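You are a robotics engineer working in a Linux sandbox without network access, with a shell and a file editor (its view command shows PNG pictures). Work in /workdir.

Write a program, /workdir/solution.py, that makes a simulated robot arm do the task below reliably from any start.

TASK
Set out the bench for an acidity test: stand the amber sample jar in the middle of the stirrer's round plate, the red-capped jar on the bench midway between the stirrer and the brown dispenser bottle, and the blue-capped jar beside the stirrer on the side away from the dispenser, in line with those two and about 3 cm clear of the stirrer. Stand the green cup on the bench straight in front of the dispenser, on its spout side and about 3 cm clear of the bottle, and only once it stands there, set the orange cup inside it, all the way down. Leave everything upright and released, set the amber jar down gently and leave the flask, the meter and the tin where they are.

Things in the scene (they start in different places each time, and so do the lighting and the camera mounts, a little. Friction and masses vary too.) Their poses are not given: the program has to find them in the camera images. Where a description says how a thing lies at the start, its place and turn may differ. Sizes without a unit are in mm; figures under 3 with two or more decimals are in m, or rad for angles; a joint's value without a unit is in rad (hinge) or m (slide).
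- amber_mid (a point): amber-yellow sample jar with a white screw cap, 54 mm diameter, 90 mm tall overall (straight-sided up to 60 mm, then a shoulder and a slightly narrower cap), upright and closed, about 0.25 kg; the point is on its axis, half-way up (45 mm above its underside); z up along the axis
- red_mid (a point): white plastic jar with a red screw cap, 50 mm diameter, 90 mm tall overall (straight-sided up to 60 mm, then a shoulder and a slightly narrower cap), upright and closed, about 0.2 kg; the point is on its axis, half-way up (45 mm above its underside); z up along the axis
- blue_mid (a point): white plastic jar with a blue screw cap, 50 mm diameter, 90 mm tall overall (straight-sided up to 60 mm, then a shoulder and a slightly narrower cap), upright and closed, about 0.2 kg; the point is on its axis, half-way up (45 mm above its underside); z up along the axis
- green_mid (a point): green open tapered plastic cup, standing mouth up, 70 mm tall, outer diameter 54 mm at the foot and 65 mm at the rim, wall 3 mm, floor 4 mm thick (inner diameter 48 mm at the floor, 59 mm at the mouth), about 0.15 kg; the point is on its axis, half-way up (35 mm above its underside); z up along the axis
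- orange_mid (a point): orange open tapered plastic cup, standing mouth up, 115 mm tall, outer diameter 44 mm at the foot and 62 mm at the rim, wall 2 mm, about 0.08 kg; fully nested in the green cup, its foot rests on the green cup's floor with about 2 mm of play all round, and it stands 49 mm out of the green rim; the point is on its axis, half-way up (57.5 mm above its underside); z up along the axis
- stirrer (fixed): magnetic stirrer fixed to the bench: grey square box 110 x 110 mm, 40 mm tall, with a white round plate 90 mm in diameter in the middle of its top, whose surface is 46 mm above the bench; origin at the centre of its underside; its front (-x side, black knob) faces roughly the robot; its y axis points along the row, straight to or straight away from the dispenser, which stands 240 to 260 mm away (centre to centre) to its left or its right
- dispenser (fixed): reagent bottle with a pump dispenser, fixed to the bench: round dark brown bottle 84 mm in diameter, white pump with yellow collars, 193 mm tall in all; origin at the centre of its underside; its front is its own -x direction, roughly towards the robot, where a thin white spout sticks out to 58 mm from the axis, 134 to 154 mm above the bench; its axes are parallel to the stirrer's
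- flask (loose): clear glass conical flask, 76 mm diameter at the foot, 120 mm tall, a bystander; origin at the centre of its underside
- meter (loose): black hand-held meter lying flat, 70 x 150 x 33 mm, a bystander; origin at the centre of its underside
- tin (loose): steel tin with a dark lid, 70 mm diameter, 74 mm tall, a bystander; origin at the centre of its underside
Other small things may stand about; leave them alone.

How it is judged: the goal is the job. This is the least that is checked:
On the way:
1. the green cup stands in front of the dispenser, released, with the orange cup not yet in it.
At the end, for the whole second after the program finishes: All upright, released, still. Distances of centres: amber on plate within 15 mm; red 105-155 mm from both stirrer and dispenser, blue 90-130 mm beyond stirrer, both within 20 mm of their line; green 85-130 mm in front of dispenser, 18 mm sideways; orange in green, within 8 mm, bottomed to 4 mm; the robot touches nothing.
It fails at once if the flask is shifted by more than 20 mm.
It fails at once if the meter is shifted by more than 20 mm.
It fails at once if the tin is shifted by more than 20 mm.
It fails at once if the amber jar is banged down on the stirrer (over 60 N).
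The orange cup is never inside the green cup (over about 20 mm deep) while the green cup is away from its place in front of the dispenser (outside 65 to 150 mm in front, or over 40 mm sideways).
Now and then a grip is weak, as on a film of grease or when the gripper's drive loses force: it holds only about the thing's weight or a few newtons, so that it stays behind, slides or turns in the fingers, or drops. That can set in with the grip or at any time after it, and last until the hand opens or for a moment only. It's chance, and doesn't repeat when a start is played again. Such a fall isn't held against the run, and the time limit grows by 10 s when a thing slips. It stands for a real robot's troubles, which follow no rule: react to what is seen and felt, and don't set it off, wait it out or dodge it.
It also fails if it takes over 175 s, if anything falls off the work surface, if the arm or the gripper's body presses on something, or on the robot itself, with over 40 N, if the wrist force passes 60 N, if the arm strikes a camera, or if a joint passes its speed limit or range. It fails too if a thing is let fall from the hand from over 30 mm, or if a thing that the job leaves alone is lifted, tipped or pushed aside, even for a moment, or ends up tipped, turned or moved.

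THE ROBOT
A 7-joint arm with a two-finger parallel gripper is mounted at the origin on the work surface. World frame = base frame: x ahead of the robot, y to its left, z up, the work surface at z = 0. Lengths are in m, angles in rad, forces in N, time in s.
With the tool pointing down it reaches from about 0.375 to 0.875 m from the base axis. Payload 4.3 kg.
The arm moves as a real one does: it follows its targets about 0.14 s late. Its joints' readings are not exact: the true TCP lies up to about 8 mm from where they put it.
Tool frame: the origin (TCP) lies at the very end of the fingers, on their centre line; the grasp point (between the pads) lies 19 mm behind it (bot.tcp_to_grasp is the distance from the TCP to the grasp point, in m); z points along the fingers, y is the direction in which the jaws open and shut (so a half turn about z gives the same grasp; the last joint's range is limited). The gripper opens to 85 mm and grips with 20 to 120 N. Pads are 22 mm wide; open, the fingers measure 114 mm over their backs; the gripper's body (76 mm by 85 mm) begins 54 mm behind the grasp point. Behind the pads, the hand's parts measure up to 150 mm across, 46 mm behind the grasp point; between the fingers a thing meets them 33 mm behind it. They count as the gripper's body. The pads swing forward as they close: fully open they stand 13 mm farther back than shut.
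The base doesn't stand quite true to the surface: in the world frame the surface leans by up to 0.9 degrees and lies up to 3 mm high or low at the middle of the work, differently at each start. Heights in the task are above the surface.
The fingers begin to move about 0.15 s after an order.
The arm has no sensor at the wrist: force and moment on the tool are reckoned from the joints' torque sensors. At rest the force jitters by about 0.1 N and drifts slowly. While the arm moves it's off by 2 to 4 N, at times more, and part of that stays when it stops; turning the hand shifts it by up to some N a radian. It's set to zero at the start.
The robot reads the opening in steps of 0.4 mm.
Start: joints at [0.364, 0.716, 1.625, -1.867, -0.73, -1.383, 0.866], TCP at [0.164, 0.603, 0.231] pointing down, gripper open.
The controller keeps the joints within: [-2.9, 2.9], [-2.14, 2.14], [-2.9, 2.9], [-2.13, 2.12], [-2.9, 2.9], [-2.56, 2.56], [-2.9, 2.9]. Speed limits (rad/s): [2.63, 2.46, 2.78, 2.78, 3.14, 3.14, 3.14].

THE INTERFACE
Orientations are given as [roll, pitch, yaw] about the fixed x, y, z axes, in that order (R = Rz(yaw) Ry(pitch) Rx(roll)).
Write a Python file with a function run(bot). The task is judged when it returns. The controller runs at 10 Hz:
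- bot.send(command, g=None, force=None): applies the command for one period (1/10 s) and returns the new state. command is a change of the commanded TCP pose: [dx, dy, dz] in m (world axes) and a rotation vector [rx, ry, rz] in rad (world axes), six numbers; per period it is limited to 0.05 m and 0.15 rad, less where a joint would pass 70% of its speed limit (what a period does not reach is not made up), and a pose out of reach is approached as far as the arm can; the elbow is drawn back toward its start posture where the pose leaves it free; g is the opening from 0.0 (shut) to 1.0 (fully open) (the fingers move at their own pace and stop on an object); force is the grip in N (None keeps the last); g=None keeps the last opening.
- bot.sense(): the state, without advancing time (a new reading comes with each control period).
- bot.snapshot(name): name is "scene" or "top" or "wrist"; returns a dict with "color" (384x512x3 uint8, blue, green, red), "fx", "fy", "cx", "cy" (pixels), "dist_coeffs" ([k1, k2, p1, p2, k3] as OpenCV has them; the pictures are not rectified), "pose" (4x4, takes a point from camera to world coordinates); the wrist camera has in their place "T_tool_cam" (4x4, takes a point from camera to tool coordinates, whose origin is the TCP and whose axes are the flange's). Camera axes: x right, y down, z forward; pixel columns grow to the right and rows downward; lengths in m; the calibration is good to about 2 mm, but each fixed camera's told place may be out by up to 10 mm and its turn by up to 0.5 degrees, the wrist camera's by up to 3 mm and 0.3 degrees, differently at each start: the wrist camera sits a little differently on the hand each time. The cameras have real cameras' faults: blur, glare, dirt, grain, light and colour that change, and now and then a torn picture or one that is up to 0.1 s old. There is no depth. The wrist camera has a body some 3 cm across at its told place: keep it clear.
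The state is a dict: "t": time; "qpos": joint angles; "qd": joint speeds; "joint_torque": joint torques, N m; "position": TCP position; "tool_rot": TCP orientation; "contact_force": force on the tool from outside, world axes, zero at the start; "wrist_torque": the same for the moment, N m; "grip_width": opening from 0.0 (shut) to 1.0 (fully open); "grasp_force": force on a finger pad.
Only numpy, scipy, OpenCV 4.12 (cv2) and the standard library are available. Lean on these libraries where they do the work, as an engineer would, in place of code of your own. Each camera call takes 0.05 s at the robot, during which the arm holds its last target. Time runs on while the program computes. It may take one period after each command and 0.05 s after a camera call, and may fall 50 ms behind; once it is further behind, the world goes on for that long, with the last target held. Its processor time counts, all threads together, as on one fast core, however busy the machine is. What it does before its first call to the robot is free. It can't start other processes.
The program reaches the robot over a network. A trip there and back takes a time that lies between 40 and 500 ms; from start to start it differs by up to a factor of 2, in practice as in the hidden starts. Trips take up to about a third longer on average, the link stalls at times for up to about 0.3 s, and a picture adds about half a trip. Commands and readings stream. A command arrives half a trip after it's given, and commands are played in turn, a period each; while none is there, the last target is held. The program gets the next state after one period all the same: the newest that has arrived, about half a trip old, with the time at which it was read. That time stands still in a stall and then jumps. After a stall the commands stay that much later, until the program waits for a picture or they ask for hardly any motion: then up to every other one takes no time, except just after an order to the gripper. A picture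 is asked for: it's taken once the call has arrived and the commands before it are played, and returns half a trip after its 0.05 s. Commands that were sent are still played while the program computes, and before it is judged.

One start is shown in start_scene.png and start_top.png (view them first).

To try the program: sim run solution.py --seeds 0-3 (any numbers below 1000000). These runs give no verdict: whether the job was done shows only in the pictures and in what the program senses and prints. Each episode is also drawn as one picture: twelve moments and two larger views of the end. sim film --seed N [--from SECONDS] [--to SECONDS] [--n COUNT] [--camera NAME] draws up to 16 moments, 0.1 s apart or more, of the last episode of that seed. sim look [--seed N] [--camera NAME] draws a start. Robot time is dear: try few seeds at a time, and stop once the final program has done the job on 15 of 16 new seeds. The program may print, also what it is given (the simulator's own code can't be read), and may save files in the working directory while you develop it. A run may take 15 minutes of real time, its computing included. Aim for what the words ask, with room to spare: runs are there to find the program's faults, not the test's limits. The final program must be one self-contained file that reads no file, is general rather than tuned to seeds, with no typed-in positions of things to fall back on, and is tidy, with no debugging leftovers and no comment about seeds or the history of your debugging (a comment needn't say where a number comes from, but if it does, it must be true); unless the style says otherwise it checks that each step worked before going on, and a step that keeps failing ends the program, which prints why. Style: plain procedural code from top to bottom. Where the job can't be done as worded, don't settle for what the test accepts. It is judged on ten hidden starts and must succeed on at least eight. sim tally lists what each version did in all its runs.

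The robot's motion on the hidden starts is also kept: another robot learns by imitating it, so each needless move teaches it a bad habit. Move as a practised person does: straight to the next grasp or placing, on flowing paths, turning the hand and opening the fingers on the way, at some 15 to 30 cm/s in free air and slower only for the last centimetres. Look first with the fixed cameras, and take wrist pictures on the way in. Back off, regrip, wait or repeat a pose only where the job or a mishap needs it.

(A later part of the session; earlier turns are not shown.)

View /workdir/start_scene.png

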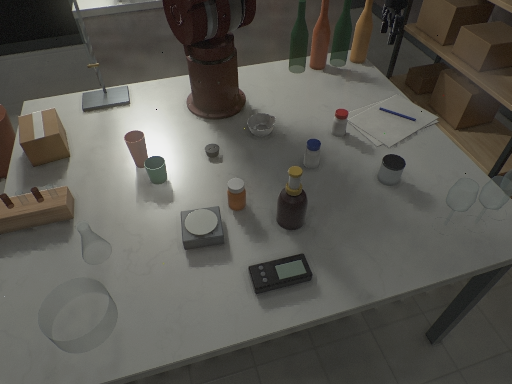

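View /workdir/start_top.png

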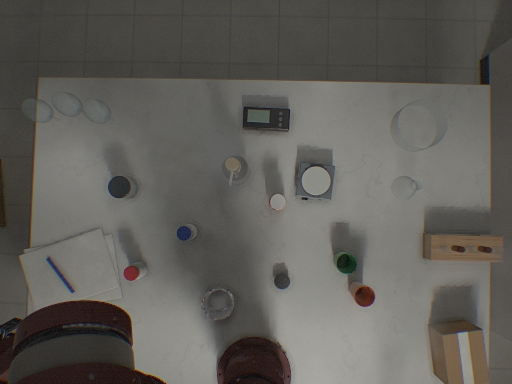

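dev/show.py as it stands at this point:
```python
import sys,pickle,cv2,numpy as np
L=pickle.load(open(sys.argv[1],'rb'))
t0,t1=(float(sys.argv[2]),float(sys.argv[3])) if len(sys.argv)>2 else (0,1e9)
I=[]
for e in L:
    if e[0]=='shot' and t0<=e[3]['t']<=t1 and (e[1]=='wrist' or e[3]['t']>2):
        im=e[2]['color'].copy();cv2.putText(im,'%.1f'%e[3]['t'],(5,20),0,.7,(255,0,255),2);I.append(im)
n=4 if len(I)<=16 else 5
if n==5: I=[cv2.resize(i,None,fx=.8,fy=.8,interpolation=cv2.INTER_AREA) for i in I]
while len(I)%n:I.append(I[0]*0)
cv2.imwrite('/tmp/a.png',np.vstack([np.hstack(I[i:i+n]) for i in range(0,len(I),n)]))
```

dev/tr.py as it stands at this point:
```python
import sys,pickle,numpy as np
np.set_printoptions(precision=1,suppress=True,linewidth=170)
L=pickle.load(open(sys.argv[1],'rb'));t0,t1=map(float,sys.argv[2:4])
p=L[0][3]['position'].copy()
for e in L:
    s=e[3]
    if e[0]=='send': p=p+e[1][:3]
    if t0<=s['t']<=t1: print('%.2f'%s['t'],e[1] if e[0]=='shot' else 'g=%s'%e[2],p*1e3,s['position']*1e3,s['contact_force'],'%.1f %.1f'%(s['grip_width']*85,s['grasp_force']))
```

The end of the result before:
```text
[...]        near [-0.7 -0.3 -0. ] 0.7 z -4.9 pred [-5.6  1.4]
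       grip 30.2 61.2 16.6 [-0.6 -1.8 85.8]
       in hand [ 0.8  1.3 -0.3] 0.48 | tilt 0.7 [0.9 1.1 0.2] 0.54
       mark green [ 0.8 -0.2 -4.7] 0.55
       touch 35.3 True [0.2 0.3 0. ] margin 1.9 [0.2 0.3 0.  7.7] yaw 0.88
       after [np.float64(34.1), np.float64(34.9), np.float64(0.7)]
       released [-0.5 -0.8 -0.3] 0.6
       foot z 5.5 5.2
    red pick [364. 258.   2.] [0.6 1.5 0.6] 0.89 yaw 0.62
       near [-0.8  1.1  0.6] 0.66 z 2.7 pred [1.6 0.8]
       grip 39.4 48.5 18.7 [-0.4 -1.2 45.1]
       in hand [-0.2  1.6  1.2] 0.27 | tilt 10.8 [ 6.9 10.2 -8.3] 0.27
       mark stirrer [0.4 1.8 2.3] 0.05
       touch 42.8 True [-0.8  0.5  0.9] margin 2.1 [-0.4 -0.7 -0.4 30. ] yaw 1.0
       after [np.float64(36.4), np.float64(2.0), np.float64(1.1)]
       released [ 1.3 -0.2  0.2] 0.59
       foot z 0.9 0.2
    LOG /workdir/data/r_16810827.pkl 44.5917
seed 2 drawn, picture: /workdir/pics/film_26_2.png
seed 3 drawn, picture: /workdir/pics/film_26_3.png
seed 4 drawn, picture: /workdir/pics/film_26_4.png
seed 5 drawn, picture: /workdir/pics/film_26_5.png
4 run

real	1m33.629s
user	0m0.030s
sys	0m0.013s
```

```bash
cd /workdir; python3 dev/show.py data/r_16826984.pkl; cp /tmp/a.png /tmp/b.png; python3 dev/show.py data/r_16801652.pkl; python3 dev/tr.py data/r_16826984.pkl 13.8 19.6; echo;python3 dev/tr.py data/r_16826984.pkl 23 28; echo; python3 dev/tr.py data/r_16801652.pkl 28.4 30
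```

View /tmp/b.png

View /tmp/a.png

```text
13.82 wrist [ 438.5 -299.6   40.2] [ 421.5 -284.8   40. ] [-1.4 -2.   0.1] 81.5 0.0
13.92 g=None [ 438.5 -299.6   40.2] [ 421.8 -284.5   40.3] [-1.2 -2.  -0. ] 68.5 0.0
14.02 g=None [ 438.5 -299.6   40.2] [ 421.9 -284.9   40.8] [-1.5 -2.1 -0.4] 54.0 0.0
14.12 g=None [ 438.5 -299.6   40.2] [ 422.  -285.4   41.1] [-1.4 -1.4  0.9] 52.5 20.8
14.21 g=None [ 438.5 -299.6   41.7] [ 422.2 -285.2   41. ] [-0.9 -2.1  0.1] 52.5 21.1
14.32 g=None [ 438.5 -299.6   47.7] [ 422.2 -284.7   40.8] [-1.2 -1.7 -1.8] 52.2 22.0
14.40 g=None [ 438.5 -299.6   59.7] [ 422.7 -284.8   41.6] [-1.6 -1.4 -2.3] 52.2 21.3
14.53 g=None [ 439.  -299.3   76.5] [ 422.6 -284.8   47.5] [-0.6 -1.8 -3.4] 52.2 21.2
14.62 g=None [ 442.1 -297.1   95.3] [ 419.9 -283.6   58.6] [-0.  -0.9 -3.8] 49.6 20.9
14.72 g=None [ 450.3 -291.5  113.5] [ 418.5 -282.3   73.3] [-0.5 -1.6 -4.8] 49.6 19.8
14.82 g=None [ 464.5 -281.5  129.4] [ 420.4 -280.5   92.1] [-2.6 -2.1 -4. ] 49.6 19.8
14.92 g=None [ 482.9 -268.3  142.1] [ 428.  -276.8  111.3] [-2.4 -2.1 -3.2] 49.6 19.8
15.02 g=None [ 502.8 -253.4  152. ] [ 440.7 -270.   128.3] [-2.9 -1.9 -2.6] 49.6 19.8
15.12 g=None [ 522.9 -237.5  160.3] [ 457.9 -259.   141.6] [-3.4 -1.5 -2.7] 49.6 19.8
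15.22 g=None [ 542.5 -220.4  167.4] [ 477.  -244.8  151.3] [-2.8 -1.4 -2.8] 49.6 19.8
15.32 g=None [ 561.2 -202.1  173.6] [ 496.7 -228.9  159.2] [-1.8 -0.9 -2.8] 49.6 19.8
15.43 g=None [ 578.4 -182.2  178.8] [ 518.7 -210.5  167.8] [-0.2 -1.4 -2. ] 49.6 19.8
15.52 g=None [ 593.4 -160.6  183.1] [ 536.6 -194.3  175. ] [-1.7 -0.6 -1.1] 49.6 19.8
15.62 g=None [ 605.5 -137.1  186.3] [ 555.9 -173.7  181.7] [-1.8 -1.4 -2.2] 49.6 19.8
15.72 g=None [ 613.9 -112.1  188.3] [ 570.1 -154.9  185.6] [-1.5 -2.7 -2.9] 49.6 19.8
15.81 g=None [618.2 -86.  188.9] [ 581.5 -135.2  188.3] [-1.7 -1.3 -3.5] 49.6 19.8
15.91 g=None [618.2 -59.5 188.2] [ 591.3 -111.7  190.4] [-1.4 -0.7 -2. ] 49.6 19.8
16.02 g=None [614.6 -33.1 186.3] [601.  -83.9 193.1] [-1.2 -2.2 -0.4] 49.6 19.8
16.11 g=None [607.9  -7.4 183.3] [604.9 -59.4 193. ] [-1.  -1.4 -1.2] 49.6 19.8
16.22 g=None [599.   17.6 179.1] [600.1 -31.2 190. ] [ 0.2 -3.1 -1.9] 49.6 19.7
16.32 g=None [588.4  41.8 174. ] [593.1  -5.7 186.8] [-0.  -1.9 -2.9] 49.6 19.8
16.42 g=None [576.7  65.2 167.6] [585.5  19.6 183.3] [ 0.2 -1.7 -3.5] 49.6 19.8
16.52 g=None [564.7  87.5 159.8] [575.8  44.  178.9] [ 0.1 -2.3 -2.9] 49.6 19.8
16.62 g=None [553.5 107.1 151.1] [564.8  67.6 173. ] [-1.3 -0.9 -2.4] 49.6 19.8
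16.71 g=None [544.7 122.1 142.4] [554.   88.1 166.4] [-0.7 -2.1 -2.8] 49.6 19.8
16.79 g=None [538.9 131.9 134.3] [544.4 105.4 159.5] [-1.2 -2.6 -3.4] 49.6 19.7
16.79 g=None [535.7 137.2 127.2] [544.4 105.4 159.5] [-1.2 -2.6 -3.4] 49.6 19.7
17.02 g=None [534.1 139.7 121.9] [525.6 142.1 142.9] [-1.1 -1.1 -4.1] 49.6 19.7
17.12 g=None [533.6 140.6 119.2] [522.6 146.7 136.9] [-1.4 -2.1 -3.1] 49.6 19.8
17.19 g=None [533.5 140.8 118.5] [522.  149.  132.4] [-1.2 -1.8 -3.3] 49.6 19.8
17.32 g=None [533.5 140.8 118.5] [519.1 152.3 123.5] [-1.2 -1.5 -3.4] 49.6 19.7
17.57 wrist [533.5 140.8 118.5] [516.5 155.3 118.4] [-1.1 -1.7 -3.7] 49.6 19.7
17.68 g=None [533.8 140.9 118.6] [516.7 155.4 118.5] [-1.1 -1.9 -3.7] 49.6 19.7
17.77 g=None [534.6 141.2 118.2] [516.7 155.4 118.4] [-1.1 -1.9 -3.7] 49.6 19.7
17.88 g=None [535.8 141.6 116.3] [516.8 155.4 118.5] [-1.2 -2.  -3.7] 49.6 19.7
17.97 g=None [536.7 141.9 113. ] [517.  155.4 118.5] [-1.1 -1.8 -3.5] 49.6 19.8
18.07 g=None [536.9 142.  109.6] [517.3 154.9 117.4] [-1.2 -1.8 -2.9] 49.6 19.8
18.18 g=None [536.9 142.  107.7] [518.1 155.3 114.1] [-1.  -1.4 -2.6] 49.6 19.8
18.27 g=None [536.9 142.  106.9] [519.2 156.1 110.6] [-0.7 -0.8 -2. ] 49.6 19.7
18.38 g=None [536.9 142.  106.5] [519.5 156.5 107.5] [-1.1 -0.4 -2. ] 49.6 19.7
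18.47 g=None [536.9 142.  106.1] [519.7 156.7 106.7] [-1.4 -0.5 -1.8] 49.6 19.7
18.57 g=None [536.9 142.  105.7] [520.3 156.9 106.7] [-1.4 -0.4 -2. ] 49.6 19.7
18.67 g=None [536.9 142.  105.3] [520.6 157.  106.7] [-1.3 -0.6 -2. ] 49.6 19.7
18.77 g=None [536.9 142.  104.9] [520.9 156.8 106.7] [-1.4 -0.5 -2.2] 49.6 19.7
18.88 g=None [536.9 142.  104.5] [521.2 156.8 106.6] [-1.4 -0.3 -2. ] 49.6 19.8
18.97 g=None [536.9 142.  104.1] [521.3 156.8 106.2] [-2.  -0.3  0.6] 49.6 22.0
18.97 g=None [536.9 142.  103.7] [521.3 156.8 106.2] [-2.  -0.3  0.6] 49.6 22.0
19.17 g=None [536.9 142.  103.3] [521.3 156.5 105.4] [-5.9 -2.2 22.3] 49.6 30.7
19.27 g=1 [536.9 142.  105.1] [521.3 156.5 105.4] [-5.4 -2.8 20.4] 49.6 31.1
19.37 g=None [536.9 142.  105.1] [521.4 156.6 105.3] [-6.5 -3.3 23.8] 49.6 31.8
19.47 g=None [536.9 142.  105.1] [521.6 156.6 105.2] [-8.2 -2.6 32.1] 49.6 34.3
19.56 g=None [536.9 142.  105.1] [521.5 156.6 105.1] [-1.7  0.3 -0.3] 52.2 0.1

23.02 g=None [448.2   9.9  40.5] [433.2  24.8  41.7] [-1.9 -2.9 -0. ] 69.6 0.0
23.13 g=None [448.2   9.9  40.5] [433.3  24.8  41.7] [-2.  -3.   0.1] 54.0 0.0
23.23 g=None [448.2   9.9  40.5] [433.3  24.8  41.8] [-1.7 -1.5 21.5] 48.9 18.5
23.33 g=None [448.2   9.9  42. ] [433.3  24.8  41.8] [-1.1 -2.8 20.2] 48.9 18.4
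23.43 g=None [448.2   9.9  48. ] [433.3  24.8  41.8] [-1.  -2.8 19.8] 48.9 18.4
23.53 g=None [448.2   9.9  60. ] [433.5  24.8  42.1] [-1.7 -2.6 -2.7] 48.9 21.3
23.62 g=None [448.2  10.   76.9] [432.8  24.7  44.5] [-0.8 -2.3 -3.3] 48.9 21.2
23.73 g=None [448.   11.5  96.6] [427.3  23.6  54.1] [-1.9 -2.8 -3.3] 48.9 21.2
23.83 g=None [447.2  16.6 118. ] [423.1  22.7  70.6] [-1.3 -2.3 -1.7] 48.9 21.2
23.93 g=None [445.6  27.2 139.5] [420.7  22.2  89.7] [-1.5 -1.6 -1.9] 48.9 21.2
24.02 g=None [443.4  43.7 159. ] [420.8  24.8 107.3] [-0.7 -1.4 -2. ] 48.9 21.2
24.12 g=None [441.5  64.5 174.7] [420.7  34.9 130.6] [-0.4 -2.2 -1.5] 48.9 21.2
24.23 g=None [440.9  87.6 186.3] [419.4  51.  152.3] [ 0.7 -1.2 -1.3] 48.9 21.2
24.33 g=None [442.6 111.2 193.6] [418.   70.5 169.2] [-0.7 -2.9 -1.5] 48.9 21.2
24.43 g=None [447.3 134.1 196.6] [417.4  90.6 181. ] [-1.  -2.2 -1.3] 48.9 21.2
24.52 g=None [455.4 155.7 195.2] [418.2 111.7 189.2] [-1.3 -2.6 -2.2] 48.9 21.2
24.62 g=None [466.9 175.8 189.7] [420.8 131.5 193.8] [-0.5 -2.8 -0.9] 48.9 21.2
24.73 g=None [481.1 194.  180.1] [429.1 157.6 196.3] [-1.8 -2.8 -1.4] 48.9 21.2
24.83 g=None [496.8 210.1 166.9] [439.6 178.6 193.3] [-1.5 -1.9 -0.7] 48.9 21.2
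24.93 g=None [512.7 223.9 150.7] [451.1 196.2 186. ] [ 0.1 -2.1 -1. ] 48.9 21.2
25.02 g=None [526.8 235.  132.8] [462.8 212.5 175.4] [-0.4 -1.2 -1.9] 48.9 21.2
25.06 g=None [537.4 242.9 116.1] [468.4 218.9 169.6] [-0.7 -0.9 -2.7] 48.9 21.2
25.21 g=None [543.9 247.5 102.5] [491.3 239.5 145. ] [ 1.  -0.1 -3.5] 48.9 21.2
25.32 g=None [547.2 249.8  91.9] [500.4 247.9 129.9] [-0.4 -0.2 -4.3] 48.9 21.2
25.43 g=None [548.8 251.   83.7] [510.1 250.6 121.2] [-1.2 -0.7 -1.7] 48.9 21.2
25.52 g=None [549.5 251.5  78.2] [518.3 254.8 111.8] [-0.3 -1.3 -0.3] 48.9 21.2
25.63 g=None [549.8 251.7  75.7] [524.8 261.8  97.4] [-0.5 -0.9 -1.8] 48.9 21.2
25.73 g=None [549.8 251.7  75.1] [529.1 264.8  88.5] [-0.2 -0.5 -2. ] 48.9 21.2
25.82 g=None [549.8 251.7  75.1] [530.8 264.8  82.6] [ 0.5 -0.9 -1.5] 48.9 21.2
26.12 wrist [549.8 251.7  75.1] [533.6 267.4  76.8] [ 1.1 -1.6 -1.5] 48.9 21.2
26.22 g=None [549.8 252.4  75.5] [534.2 268.1  76.7] [ 0.8 -1.6 -1.3] 48.9 21.2
26.32 g=None [549.7 254.7  76. ] [534.5 267.2  76.5] [ 0.3 -1.7 -1.9] 48.9 21.2
26.37 g=None [549.6 258.   75.2] [534.6 266.6  76.4] [ 0.4 -1.9 -1.9] 48.9 21.2
26.37 g=None [549.5 260.6  72.4] [534.6 266.6  76.4] [ 0.4 -1.9 -1.9] 48.9 21.2
26.62 g=None [549.4 261.6  68.7] [532.9 273.9  76.3] [-0.3 -3.1 -2.3] 48.9 21.2
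26.72 g=None [549.4 261.7  66. ] [533.1 274.9  75.1] [-0.4 -3.6 -1.9] 48.9 21.2
26.82 g=None [549.4 261.7  64.7] [533.9 274.7  72.7] [-0.4 -3.3 -1.1] 48.9 21.2
26.92 g=None [549.4 261.7  64.1] [533.3 275.6  69. ] [-0.4 -2.9 -0.9] 48.9 21.2
27.02 g=None [549.4 261.7  63.7] [531.8 276.4  65.5] [-0.4 -2.8 -1.7] 48.9 21.2
27.12 g=None [549.4 261.7  63.3] [532.  276.5  64.2] [-0.7 -2.8 -1.7] 48.9 21.2
27.23 g=None [549.4 261.7  62.9] [533.1 276.8  64.3] [-0.4 -2.7 -1.6] 48.9 21.2
27.32 g=None [549.4 261.7  62.5] [533.7 276.9  64.5] [-0.8 -2.7 -1.5] 48.9 21.2
27.41 g=None [549.4 261.7  62.1] [533.6 276.8  64.4] [-0.8 -2.8 -1.5] 48.9 21.2
27.52 g=None [549.4 261.7  61.7] [533.3 276.8  63.7] [-0.7 -2.7 -1.5] 48.9 21.2
27.62 g=None [549.4 261.7  61.3] [533.1 276.7  63. ] [-0.7 -2.8 -1.4] 48.9 21.2
27.72 g=None [549.4 261.7  60.9] [533.  276.7  62.5] [-0.5 -2.6 -1.2] 48.9 21.2
27.82 g=None [549.4 261.7  60.5] [533.1 276.7  62.2] [-0.4 -2.5 -1.3] 48.9 21.2
27.93 g=None [549.4 261.7  60.1] [533.1 276.7  61.8] [-0.5 -2.6 -1.2] 48.9 21.2

28.43 wrist [542.3 205.9  42. ] [530.9 215.4  43.4] [-0.4 -3.1 -1.4] 81.5 0.0
28.53 g=None [542.3 205.9  42. ] [531.  215.2  43.4] [-0.4 -3.  -1.3] 68.5 0.0
28.63 g=None [542.3 205.9  42. ] [531.  215.   43.3] [-0.3 -3.  -1.4] 54.0 0.0
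28.73 g=None [542.3 205.9  42. ] [531.1 215.   43.4] [-4.5 -3.3 22.2] 48.5 20.0
28.83 g=None [542.3 205.9  43.5] [531.  215.   43.3] [-4.6 -2.9 22.3] 48.5 20.0
28.93 g=None [542.3 205.9  49.5] [531.  215.   43.3] [-0.2 -3.  -2.9] 48.5 17.7
29.03 g=None [542.3 205.9  61.5] [530.9 215.2  43.7] [ 0.3 -3.5 -2.9] 48.9 9.7
29.13 g=None [542.2 205.6  78.3] [528.  215.6  48.3] [-0.3 -2.  -3.6] 48.9 7.3
29.23 g=None [541.5 203.4  97.5] [524.8 215.1  59.3] [-0.3 -1.8 -2.1] 45.6 2.1
29.33 g=None [539.5 196.3 117.2] [524.6 214.9  78.6] [-1.4 -1.9 -3.1] 44.2 7.8
29.43 g=None [535.5 182.4 135.4] [525.3 212.2  98.7] [ 0.9 -0.7 -1.6] 35.5 0.0
29.52 g=None [535.5 182.4 135.4] [524.9 206.1 117.3] [ 0.9 -1.  -1.9] 21.0 0.0
29.63 g=None [535.5 182.4 135.4] [526.5 197.3 136.2] [ 1.  -1.2 -0.2] 3.6 0.0
29.73 g=None [535.5 182.4 135.4] [527.9 192.4 141.1] [ 1.7 -1.6 -0.3] 0.0 0.0
29.83 g=None [535.5 182.4 135.4] [525.9 191.6 138.5] [ 0.9 -0.6 -0.2] 0.0 0.0
29.93 g=None [535.5 182.4 135.4] [524.1 191.3 135.5] [ 1.5 -1.  -0.1] 0.0 0.0
```

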